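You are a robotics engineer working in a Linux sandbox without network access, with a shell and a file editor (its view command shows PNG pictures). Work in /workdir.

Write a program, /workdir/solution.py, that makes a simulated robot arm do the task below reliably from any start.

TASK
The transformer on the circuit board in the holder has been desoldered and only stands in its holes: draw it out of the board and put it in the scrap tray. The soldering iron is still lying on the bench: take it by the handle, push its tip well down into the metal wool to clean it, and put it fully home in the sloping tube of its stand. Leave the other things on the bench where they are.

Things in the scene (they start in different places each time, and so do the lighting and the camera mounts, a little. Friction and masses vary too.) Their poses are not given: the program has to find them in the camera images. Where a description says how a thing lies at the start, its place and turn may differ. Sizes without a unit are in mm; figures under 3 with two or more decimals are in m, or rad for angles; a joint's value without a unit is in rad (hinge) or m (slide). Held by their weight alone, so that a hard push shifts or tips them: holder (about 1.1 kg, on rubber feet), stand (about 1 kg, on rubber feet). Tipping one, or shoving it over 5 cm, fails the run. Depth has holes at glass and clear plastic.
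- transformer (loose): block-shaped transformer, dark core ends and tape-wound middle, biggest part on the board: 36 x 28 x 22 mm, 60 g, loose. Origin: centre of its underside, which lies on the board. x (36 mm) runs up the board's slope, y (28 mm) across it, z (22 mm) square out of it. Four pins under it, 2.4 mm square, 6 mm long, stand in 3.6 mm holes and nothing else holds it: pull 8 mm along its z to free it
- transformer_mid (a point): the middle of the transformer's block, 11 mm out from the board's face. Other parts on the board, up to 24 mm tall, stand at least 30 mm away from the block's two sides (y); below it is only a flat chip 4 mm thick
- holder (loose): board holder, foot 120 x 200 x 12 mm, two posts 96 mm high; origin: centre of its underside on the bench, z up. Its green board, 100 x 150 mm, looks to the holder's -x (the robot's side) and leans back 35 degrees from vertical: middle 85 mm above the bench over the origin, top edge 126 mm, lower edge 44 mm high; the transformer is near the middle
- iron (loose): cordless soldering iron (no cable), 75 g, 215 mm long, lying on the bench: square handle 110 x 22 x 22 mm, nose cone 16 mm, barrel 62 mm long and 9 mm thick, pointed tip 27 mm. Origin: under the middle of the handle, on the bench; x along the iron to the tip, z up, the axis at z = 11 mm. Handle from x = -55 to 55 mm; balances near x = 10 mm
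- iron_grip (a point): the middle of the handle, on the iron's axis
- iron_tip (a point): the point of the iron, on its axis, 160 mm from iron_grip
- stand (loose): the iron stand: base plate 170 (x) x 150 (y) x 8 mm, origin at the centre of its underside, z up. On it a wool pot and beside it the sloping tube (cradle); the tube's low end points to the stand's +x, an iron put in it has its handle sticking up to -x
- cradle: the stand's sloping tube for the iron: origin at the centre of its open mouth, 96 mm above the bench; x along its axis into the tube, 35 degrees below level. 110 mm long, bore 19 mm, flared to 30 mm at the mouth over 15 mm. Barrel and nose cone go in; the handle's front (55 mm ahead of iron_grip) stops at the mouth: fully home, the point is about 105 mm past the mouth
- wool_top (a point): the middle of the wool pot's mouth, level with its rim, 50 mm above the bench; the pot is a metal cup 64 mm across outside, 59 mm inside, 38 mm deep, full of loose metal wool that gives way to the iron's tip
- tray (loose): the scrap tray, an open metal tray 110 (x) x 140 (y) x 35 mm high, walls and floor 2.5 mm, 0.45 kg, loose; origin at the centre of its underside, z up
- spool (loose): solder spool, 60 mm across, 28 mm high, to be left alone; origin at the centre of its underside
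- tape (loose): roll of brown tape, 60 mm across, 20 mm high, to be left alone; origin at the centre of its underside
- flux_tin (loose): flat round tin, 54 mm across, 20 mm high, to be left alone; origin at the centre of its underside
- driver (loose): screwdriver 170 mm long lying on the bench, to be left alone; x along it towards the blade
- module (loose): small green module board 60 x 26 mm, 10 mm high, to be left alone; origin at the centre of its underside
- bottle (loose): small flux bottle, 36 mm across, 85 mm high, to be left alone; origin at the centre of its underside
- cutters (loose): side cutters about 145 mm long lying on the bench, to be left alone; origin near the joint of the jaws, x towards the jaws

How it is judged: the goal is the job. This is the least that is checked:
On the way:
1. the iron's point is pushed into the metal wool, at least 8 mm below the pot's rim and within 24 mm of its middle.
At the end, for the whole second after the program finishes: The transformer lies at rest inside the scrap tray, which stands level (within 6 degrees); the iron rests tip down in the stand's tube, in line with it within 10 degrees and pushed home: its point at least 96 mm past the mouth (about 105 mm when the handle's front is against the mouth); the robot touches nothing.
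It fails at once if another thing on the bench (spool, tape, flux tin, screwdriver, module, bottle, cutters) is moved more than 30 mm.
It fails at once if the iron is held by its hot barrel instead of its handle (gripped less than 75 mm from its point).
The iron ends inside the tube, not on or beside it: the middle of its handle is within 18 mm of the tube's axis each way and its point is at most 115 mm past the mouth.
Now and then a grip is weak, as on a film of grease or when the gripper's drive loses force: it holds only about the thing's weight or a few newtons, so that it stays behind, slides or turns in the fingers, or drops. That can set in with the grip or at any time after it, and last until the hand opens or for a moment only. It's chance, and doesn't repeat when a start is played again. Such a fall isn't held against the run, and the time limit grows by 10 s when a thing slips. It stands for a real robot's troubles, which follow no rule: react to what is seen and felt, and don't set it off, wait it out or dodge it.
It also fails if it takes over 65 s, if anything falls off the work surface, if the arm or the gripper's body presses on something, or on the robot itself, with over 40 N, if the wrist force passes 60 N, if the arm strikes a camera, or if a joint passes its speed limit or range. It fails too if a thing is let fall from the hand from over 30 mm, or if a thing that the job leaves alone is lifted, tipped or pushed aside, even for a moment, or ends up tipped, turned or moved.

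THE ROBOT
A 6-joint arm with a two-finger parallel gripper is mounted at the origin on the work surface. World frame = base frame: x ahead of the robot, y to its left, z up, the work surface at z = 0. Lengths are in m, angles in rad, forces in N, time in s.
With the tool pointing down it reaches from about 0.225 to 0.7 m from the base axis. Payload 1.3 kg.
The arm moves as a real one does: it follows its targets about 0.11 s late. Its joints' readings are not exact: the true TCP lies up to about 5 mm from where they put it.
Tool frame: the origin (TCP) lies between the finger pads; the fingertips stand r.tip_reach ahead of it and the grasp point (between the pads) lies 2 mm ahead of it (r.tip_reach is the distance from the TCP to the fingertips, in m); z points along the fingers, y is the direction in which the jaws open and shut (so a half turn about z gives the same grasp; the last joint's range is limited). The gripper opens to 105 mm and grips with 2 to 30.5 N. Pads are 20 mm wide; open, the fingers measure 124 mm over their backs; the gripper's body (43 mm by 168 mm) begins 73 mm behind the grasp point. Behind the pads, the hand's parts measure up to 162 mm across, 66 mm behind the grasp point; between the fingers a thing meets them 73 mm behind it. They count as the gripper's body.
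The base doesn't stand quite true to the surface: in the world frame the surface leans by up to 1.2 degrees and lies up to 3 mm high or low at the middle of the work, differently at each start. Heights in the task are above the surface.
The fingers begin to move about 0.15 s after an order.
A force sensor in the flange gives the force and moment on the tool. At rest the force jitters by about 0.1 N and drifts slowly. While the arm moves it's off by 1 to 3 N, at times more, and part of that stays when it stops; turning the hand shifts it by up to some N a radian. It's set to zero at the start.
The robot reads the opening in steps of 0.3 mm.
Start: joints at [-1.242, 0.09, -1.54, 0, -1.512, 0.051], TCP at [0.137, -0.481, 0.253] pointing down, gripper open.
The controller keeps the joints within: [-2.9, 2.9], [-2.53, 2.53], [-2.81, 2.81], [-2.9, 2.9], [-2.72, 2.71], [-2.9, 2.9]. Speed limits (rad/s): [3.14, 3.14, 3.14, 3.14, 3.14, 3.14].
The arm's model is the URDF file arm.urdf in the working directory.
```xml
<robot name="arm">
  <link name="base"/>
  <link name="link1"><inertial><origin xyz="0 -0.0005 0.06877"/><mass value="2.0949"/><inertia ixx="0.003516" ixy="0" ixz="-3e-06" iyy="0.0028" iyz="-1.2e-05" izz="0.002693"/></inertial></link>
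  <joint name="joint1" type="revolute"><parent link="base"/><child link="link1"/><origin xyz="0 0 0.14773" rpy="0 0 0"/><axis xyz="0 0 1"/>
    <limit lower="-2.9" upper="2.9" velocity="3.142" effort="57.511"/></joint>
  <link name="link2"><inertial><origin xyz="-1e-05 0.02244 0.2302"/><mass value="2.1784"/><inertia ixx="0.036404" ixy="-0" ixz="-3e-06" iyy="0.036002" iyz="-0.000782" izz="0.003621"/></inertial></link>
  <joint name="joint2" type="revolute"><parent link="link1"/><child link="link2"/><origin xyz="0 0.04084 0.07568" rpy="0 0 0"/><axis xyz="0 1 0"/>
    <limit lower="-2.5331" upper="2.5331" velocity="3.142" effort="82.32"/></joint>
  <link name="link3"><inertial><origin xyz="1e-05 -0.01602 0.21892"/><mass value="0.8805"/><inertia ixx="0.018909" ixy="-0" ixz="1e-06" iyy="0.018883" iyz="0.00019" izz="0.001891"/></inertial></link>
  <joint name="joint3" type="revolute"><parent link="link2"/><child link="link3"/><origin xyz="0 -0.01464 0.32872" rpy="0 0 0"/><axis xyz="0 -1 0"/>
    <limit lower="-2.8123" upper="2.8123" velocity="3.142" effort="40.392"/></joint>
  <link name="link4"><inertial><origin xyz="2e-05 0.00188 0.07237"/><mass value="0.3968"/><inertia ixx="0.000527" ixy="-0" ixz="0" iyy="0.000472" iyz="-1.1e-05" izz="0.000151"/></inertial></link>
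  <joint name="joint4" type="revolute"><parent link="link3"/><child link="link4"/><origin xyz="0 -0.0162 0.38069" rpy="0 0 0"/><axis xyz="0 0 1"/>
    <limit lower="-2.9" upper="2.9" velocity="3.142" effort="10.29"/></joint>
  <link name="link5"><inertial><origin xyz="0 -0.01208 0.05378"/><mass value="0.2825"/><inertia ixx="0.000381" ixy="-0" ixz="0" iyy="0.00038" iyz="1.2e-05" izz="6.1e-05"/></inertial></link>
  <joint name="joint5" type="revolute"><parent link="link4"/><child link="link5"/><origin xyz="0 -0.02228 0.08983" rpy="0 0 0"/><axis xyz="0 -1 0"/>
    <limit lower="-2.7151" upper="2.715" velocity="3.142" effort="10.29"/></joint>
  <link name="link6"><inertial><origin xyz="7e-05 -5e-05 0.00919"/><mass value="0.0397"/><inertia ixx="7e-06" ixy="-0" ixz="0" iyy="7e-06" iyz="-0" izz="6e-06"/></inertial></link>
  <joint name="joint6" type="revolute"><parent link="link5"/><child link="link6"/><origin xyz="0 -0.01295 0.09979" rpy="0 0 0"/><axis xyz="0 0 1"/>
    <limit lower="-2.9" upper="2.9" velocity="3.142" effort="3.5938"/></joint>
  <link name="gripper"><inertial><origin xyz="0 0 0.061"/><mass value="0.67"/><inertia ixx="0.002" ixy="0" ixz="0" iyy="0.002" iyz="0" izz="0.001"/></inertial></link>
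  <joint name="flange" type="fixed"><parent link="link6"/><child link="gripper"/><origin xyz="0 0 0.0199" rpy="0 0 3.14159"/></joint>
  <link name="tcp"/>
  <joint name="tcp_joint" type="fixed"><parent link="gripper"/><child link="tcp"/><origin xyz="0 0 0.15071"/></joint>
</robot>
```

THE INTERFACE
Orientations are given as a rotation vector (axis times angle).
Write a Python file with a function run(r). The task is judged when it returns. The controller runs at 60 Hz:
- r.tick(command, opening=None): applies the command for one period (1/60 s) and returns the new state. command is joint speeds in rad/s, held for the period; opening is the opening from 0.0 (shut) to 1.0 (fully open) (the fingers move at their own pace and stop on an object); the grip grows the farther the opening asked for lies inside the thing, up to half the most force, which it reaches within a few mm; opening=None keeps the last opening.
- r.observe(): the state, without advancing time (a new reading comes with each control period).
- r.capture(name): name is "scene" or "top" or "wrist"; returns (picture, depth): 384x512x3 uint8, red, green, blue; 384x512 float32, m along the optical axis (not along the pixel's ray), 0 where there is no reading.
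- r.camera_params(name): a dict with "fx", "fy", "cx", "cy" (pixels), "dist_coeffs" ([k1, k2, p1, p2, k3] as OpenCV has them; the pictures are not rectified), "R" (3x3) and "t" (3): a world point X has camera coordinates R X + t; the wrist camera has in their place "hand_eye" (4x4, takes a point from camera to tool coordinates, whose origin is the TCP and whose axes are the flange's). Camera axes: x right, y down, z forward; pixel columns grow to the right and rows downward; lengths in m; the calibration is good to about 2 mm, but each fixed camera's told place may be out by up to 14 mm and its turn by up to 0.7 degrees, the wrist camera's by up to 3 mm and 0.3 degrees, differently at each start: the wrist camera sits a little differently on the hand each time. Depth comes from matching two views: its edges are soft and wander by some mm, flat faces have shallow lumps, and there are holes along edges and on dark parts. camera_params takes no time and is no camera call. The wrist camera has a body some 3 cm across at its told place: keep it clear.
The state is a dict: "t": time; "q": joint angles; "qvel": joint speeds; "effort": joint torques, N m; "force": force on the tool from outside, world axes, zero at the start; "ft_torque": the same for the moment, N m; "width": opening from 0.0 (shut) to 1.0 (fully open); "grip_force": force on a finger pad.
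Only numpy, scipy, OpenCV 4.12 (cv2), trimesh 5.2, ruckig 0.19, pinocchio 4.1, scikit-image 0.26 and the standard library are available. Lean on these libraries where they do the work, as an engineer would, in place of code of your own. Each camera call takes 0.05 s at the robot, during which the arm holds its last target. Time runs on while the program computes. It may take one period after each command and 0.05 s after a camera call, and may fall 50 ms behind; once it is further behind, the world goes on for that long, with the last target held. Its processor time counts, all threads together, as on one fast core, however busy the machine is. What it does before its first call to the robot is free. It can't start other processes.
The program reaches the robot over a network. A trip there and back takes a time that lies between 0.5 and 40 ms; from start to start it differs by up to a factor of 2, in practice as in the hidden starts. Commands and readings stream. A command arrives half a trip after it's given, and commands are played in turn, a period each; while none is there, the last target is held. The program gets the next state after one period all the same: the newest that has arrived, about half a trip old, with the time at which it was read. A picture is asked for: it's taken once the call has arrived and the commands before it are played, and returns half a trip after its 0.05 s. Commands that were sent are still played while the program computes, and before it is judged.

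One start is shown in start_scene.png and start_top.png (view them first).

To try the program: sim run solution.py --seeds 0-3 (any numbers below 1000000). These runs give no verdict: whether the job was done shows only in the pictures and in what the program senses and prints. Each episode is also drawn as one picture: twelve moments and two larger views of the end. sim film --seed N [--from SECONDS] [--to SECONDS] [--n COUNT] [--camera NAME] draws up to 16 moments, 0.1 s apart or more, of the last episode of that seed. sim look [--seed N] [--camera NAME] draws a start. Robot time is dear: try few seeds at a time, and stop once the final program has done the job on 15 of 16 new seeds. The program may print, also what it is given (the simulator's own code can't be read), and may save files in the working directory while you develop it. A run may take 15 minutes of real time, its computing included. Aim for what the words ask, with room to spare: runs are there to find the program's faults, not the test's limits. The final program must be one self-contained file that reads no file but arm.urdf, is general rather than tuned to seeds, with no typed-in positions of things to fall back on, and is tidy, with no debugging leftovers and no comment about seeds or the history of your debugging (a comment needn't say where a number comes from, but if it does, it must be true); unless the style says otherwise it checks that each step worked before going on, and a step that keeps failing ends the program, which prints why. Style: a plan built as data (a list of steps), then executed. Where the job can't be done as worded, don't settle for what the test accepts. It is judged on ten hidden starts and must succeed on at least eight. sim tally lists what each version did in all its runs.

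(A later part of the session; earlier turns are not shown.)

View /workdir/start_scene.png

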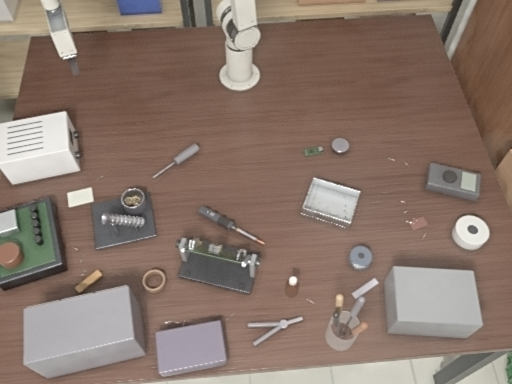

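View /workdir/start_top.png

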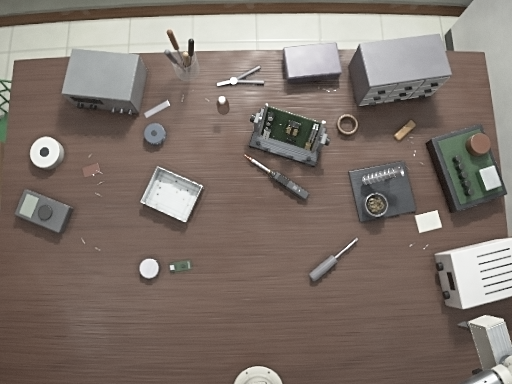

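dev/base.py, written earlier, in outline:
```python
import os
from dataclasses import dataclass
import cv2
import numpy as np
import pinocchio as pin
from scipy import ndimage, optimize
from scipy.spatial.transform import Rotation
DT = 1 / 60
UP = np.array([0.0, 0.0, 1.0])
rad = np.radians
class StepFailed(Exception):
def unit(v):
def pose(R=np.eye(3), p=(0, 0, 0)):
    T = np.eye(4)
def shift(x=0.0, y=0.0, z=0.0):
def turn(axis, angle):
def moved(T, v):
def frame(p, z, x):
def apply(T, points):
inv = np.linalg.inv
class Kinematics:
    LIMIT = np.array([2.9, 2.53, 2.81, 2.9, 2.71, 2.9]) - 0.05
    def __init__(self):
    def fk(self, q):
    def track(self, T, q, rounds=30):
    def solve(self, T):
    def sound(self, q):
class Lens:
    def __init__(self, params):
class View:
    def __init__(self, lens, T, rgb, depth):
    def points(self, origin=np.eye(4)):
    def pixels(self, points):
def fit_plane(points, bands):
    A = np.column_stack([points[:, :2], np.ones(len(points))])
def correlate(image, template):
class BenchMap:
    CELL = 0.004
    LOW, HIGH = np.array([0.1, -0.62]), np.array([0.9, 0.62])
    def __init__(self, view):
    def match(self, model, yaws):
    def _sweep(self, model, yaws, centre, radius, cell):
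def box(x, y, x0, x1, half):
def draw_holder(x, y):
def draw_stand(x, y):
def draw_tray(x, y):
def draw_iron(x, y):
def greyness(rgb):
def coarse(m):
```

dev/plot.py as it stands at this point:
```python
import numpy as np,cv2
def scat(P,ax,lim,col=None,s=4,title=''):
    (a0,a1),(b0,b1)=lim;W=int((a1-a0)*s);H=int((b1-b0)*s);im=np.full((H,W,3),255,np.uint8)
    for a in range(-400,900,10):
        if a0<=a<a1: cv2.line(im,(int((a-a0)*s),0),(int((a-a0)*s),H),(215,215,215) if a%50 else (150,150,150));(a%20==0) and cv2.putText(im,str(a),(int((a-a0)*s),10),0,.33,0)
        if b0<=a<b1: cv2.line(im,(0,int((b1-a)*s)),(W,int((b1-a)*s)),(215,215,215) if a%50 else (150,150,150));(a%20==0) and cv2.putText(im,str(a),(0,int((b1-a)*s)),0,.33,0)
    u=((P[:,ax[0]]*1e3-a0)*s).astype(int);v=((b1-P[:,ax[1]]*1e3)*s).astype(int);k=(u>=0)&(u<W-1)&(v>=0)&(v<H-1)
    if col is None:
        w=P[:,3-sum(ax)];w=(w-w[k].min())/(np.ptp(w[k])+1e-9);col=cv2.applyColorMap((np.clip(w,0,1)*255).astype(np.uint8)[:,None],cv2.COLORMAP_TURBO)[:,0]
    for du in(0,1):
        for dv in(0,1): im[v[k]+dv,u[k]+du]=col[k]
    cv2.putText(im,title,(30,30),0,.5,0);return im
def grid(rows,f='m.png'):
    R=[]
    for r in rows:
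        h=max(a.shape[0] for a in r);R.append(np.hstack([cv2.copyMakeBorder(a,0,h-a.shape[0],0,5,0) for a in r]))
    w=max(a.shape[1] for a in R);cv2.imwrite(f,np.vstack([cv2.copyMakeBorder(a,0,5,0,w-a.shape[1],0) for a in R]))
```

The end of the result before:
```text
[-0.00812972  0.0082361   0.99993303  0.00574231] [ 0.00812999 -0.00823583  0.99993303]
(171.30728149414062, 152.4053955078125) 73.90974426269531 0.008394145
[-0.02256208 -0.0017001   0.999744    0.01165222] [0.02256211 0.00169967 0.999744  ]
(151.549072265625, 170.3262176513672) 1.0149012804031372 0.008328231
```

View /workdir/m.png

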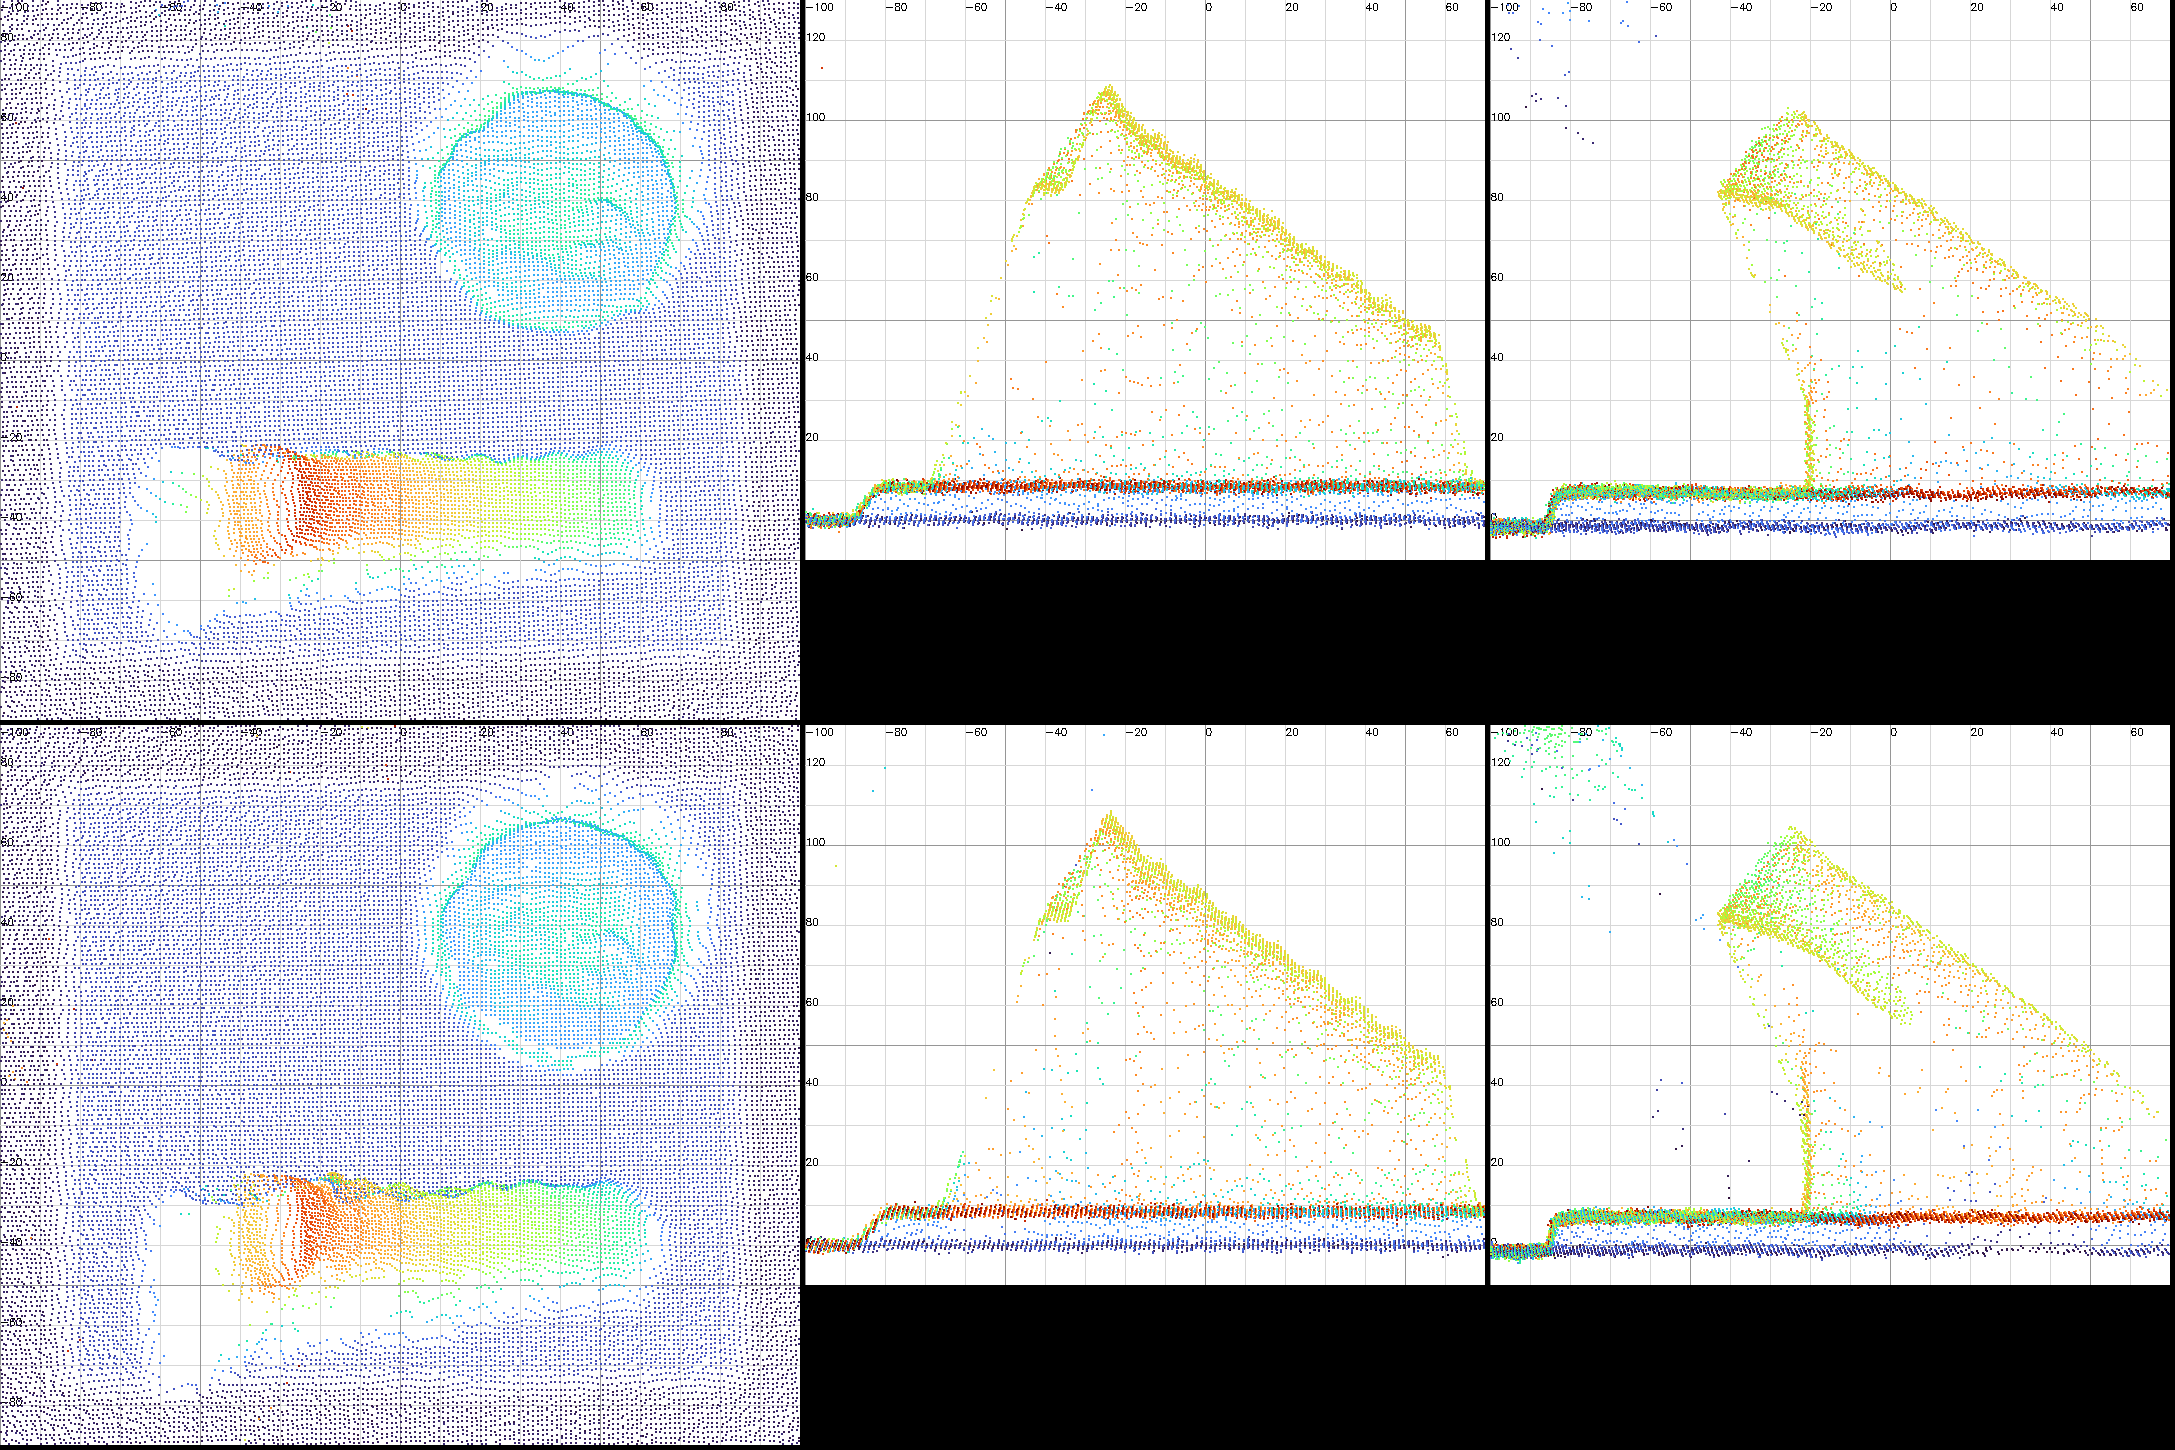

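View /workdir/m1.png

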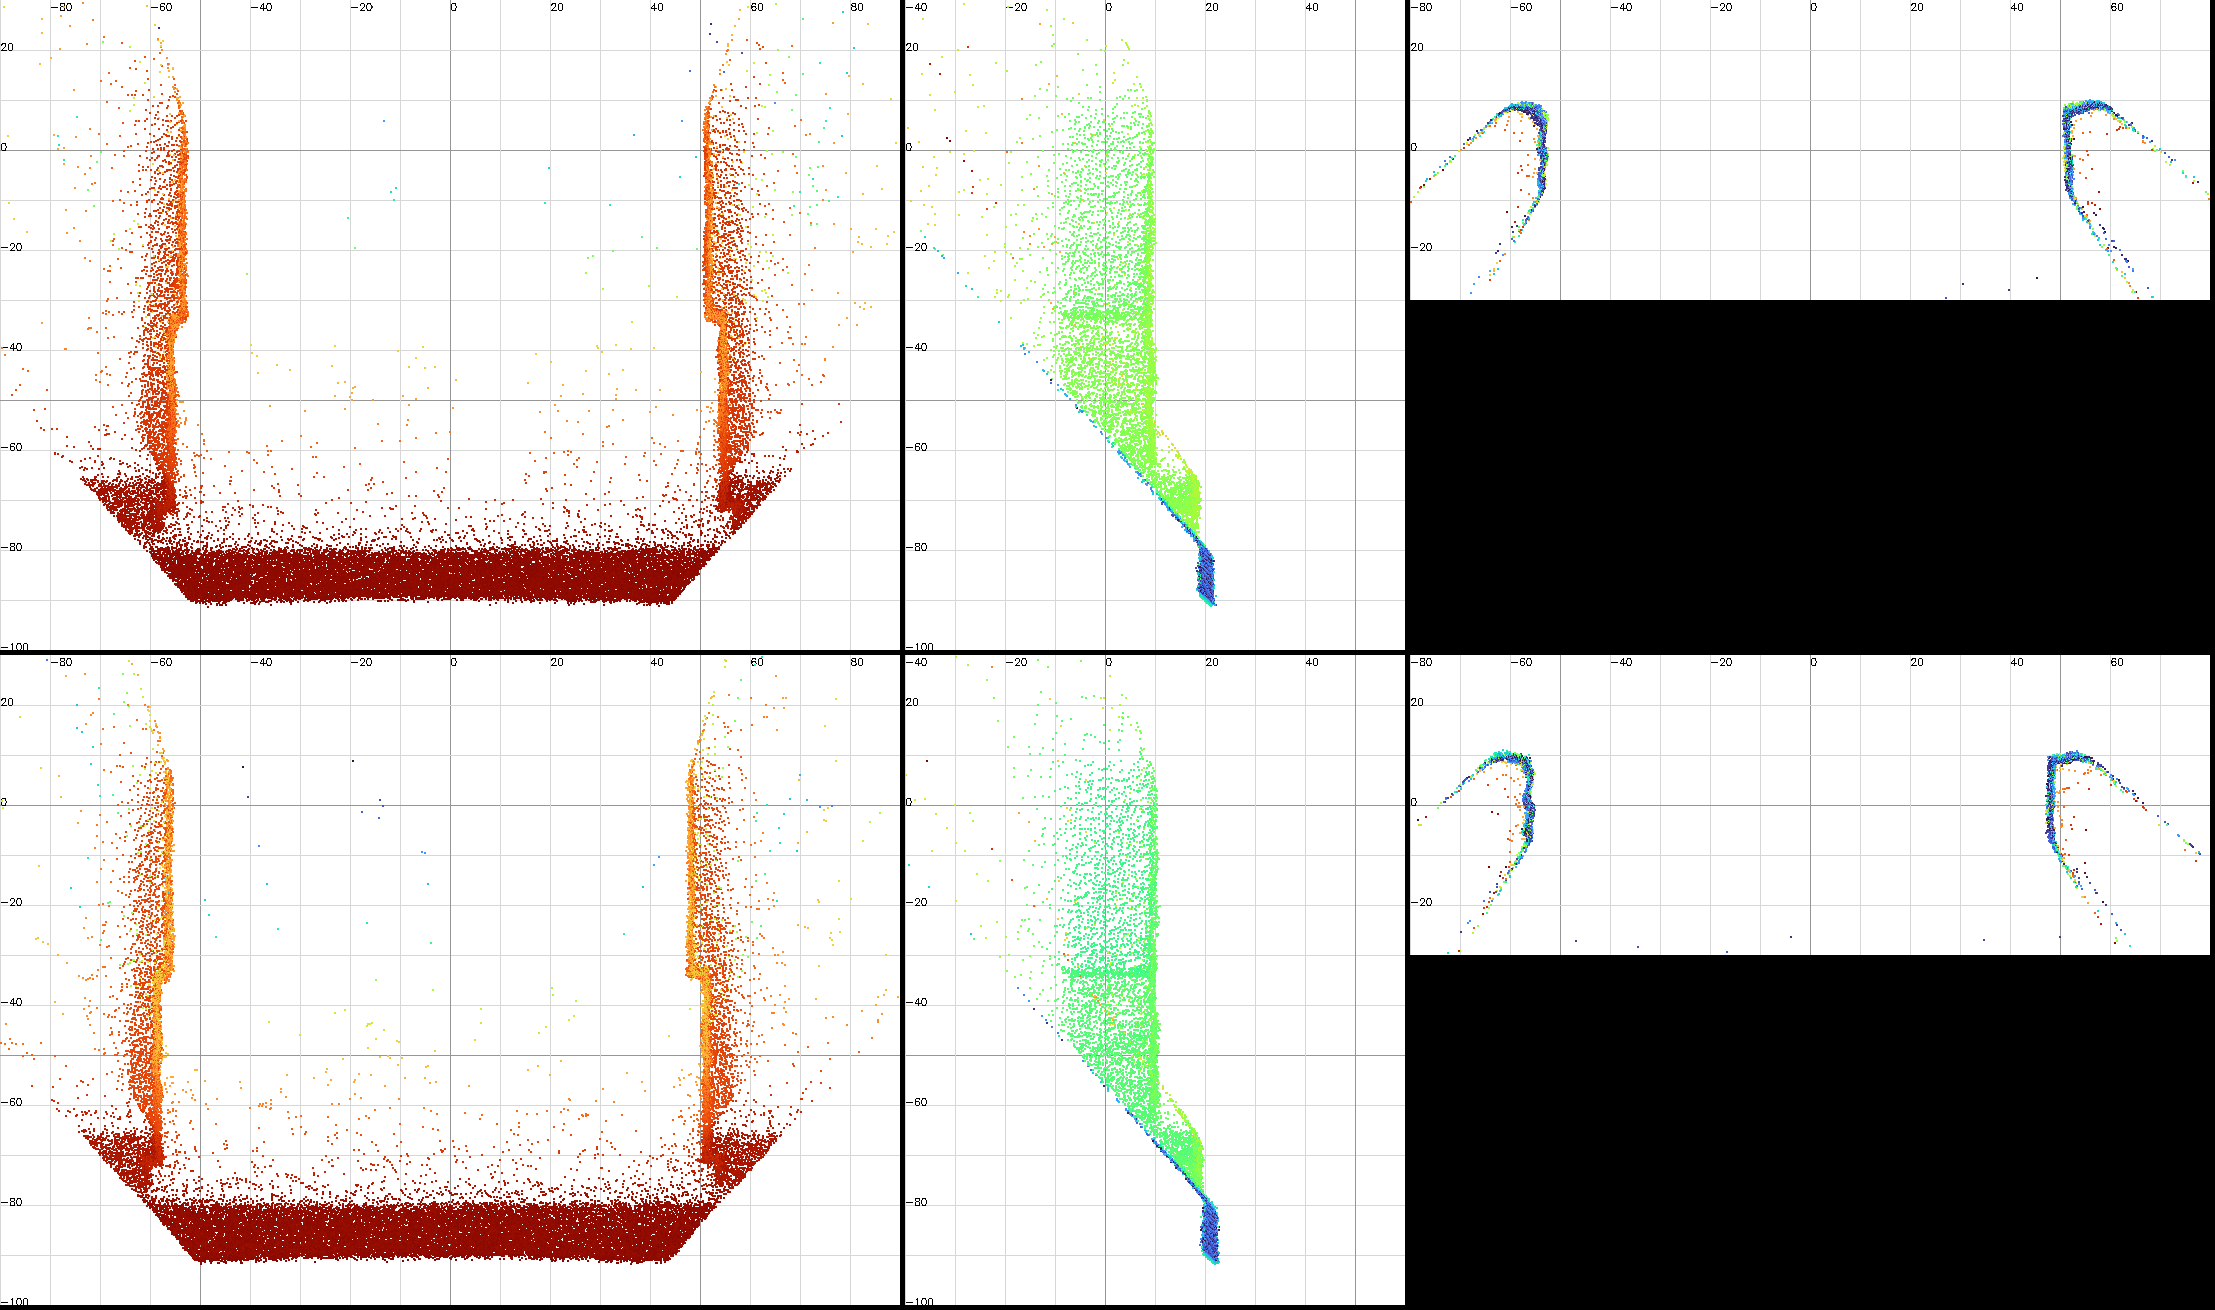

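```bash
cd /workdir; cat > dev/v5.py <<'E'
import sys,pickle;sys.path.insert(0,'dev')
from base import *
from plot import *
rows=[]
for s in(0,1):
    d=pickle.load(open(f'data/l{s}.pkl','rb'));L=Lens(d['wp'])
    def V(n): im,dep,T=d[n];return View(L,T@d['HE'],im,dep),T
    v,T=V('tr0');B=d['c']['holder']@shift(z=.085)@turn('y',-rad(55))
    p=v.points(B)[v.valid];c=v.rgb[v.valid].astype(int);k=(abs(p[:,0])<.06)&(abs(p[:,1])<.09)&(abs(p[:,2])<.04)
    g=k&(c[:,1]>c[:,0]+8);B=B@fit_plane(p[g],(.01,.004,.002,.001));print(np.degrees(np.arcsin(B[2,2])),g.sum())
    p=v.points(B)[v.valid];k=(abs(p[:,0])<.08)&(abs(p[:,1])<.13)&(abs(p[:,2])<.04);P=p[k]
    rows.append([scat(P,(1,0),((-130,130),(-70,70))),scat(P[abs(P[:,1]-.005)<.035],(0,2),((-60,60),(-10,40)),s=5),scat(P[abs(P[:,0])<.03],(1,2),((-50,50),(-10,40)),s=5)])
    v,T=V('ir1');p=v.points()[v.valid];B=fit_plane(p[p[:,2]<.03],(.01,.004,.002,.001));I=d['c']['iron'];I=frame(apply(B,apply(inv(B),I[:3,3])*[1,1,0]),B[:3,2],I[:3,0])
    p=v.points(I)[v.valid];P=p[(p[:,2]>.002)&(p[:,2]<.04)&(abs(p[:,1])<.03)]
    rows.append([scat(P,(0,1),((-80,180),(-30,30))),scat(P,(0,2),((-80,180),(-10,40)))])
grid(rows)
for s in range(12):
    d=pickle.load(open(f'data/s{s}.pkl','rb'));im,dep,p=d['wrist'];v=View(Lens(p),p['hand_eye'],im,dep);P=v.points()[v.valid]
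    P=P[(abs(P[:,0])<.016)&(P[:,2]>-.045)&(P[:,2]<.005)&(abs(P[:,1])<.07)]
    f=[np.median(P[(abs(P[:,0])<.005)&(P[:,2]>-.027)&(P[:,1]*g>.04),1]) for g in(-1,1)];y=np.mean(f);h=(f[1]-f[0])/2;o=abs(P[:,1]-y)-h
    x=np.median(P[(o>.002)&(o<.006)&(P[:,0]>.003)&(P[:,2]>-.027),0]);z=np.median(P[(o>.0008)&(o<.0018)&(abs(P[:,0]-x+.009)<.005)&(abs(P[:,2]+.034)<.006),2])
    print(np.round(1e3*np.array([x,y,z,h]),2))
E
python3 dev/v5.py
```

View /workdir/m.png

```text
35.727251121644585 7524
36.34725504702843 8251
[  8.77  -0.92 -33.49  52.48]
[  9.67  -4.07 -33.78  52.26]
[ 12.11  -1.39 -31.13  52.76]
[ 10.65  -1.9  -33.99  52.57]
[  7.97  -1.71 -32.1   52.75]
[ 10.92  -1.96 -30.17  52.69]
[ 10.14  -1.03 -34.85  52.64]
[  9.72  -3.11 -33.71  52.34]
[ 10.13  -2.99 -33.16  52.77]
[ 10.53  -1.05 -33.94  52.31]
[  8.41  -3.77 -30.84  52.76]
[  8.09  -1.34 -31.37  52.59]
```

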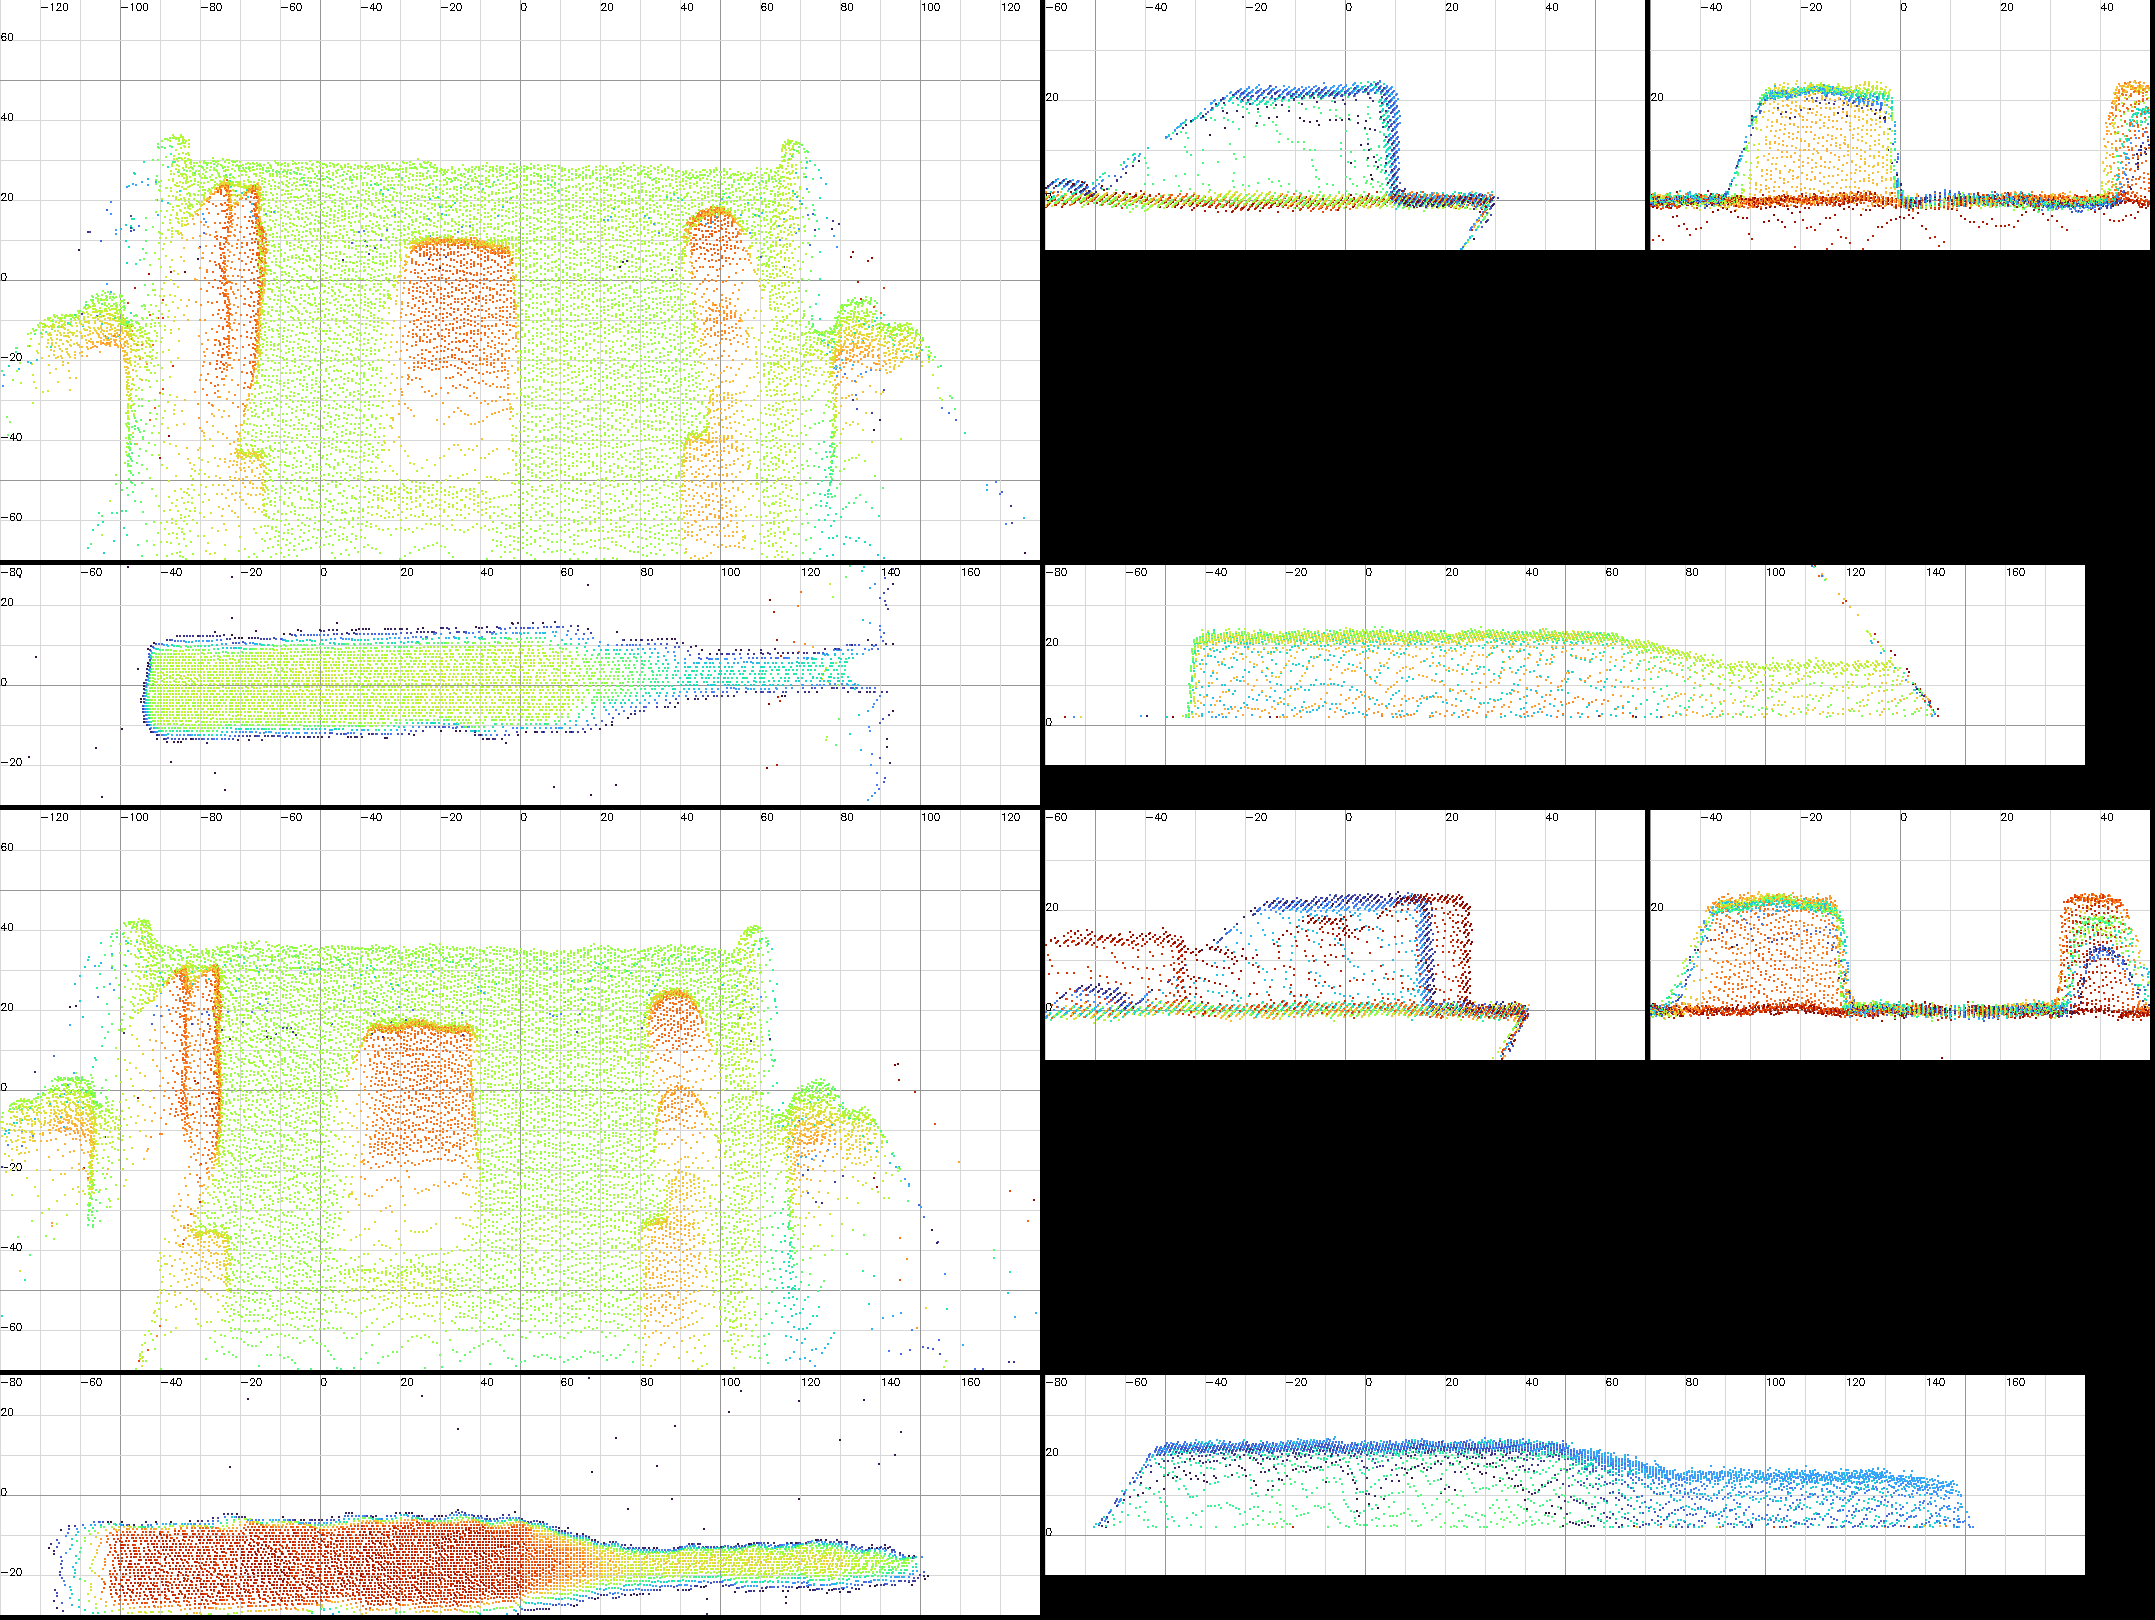

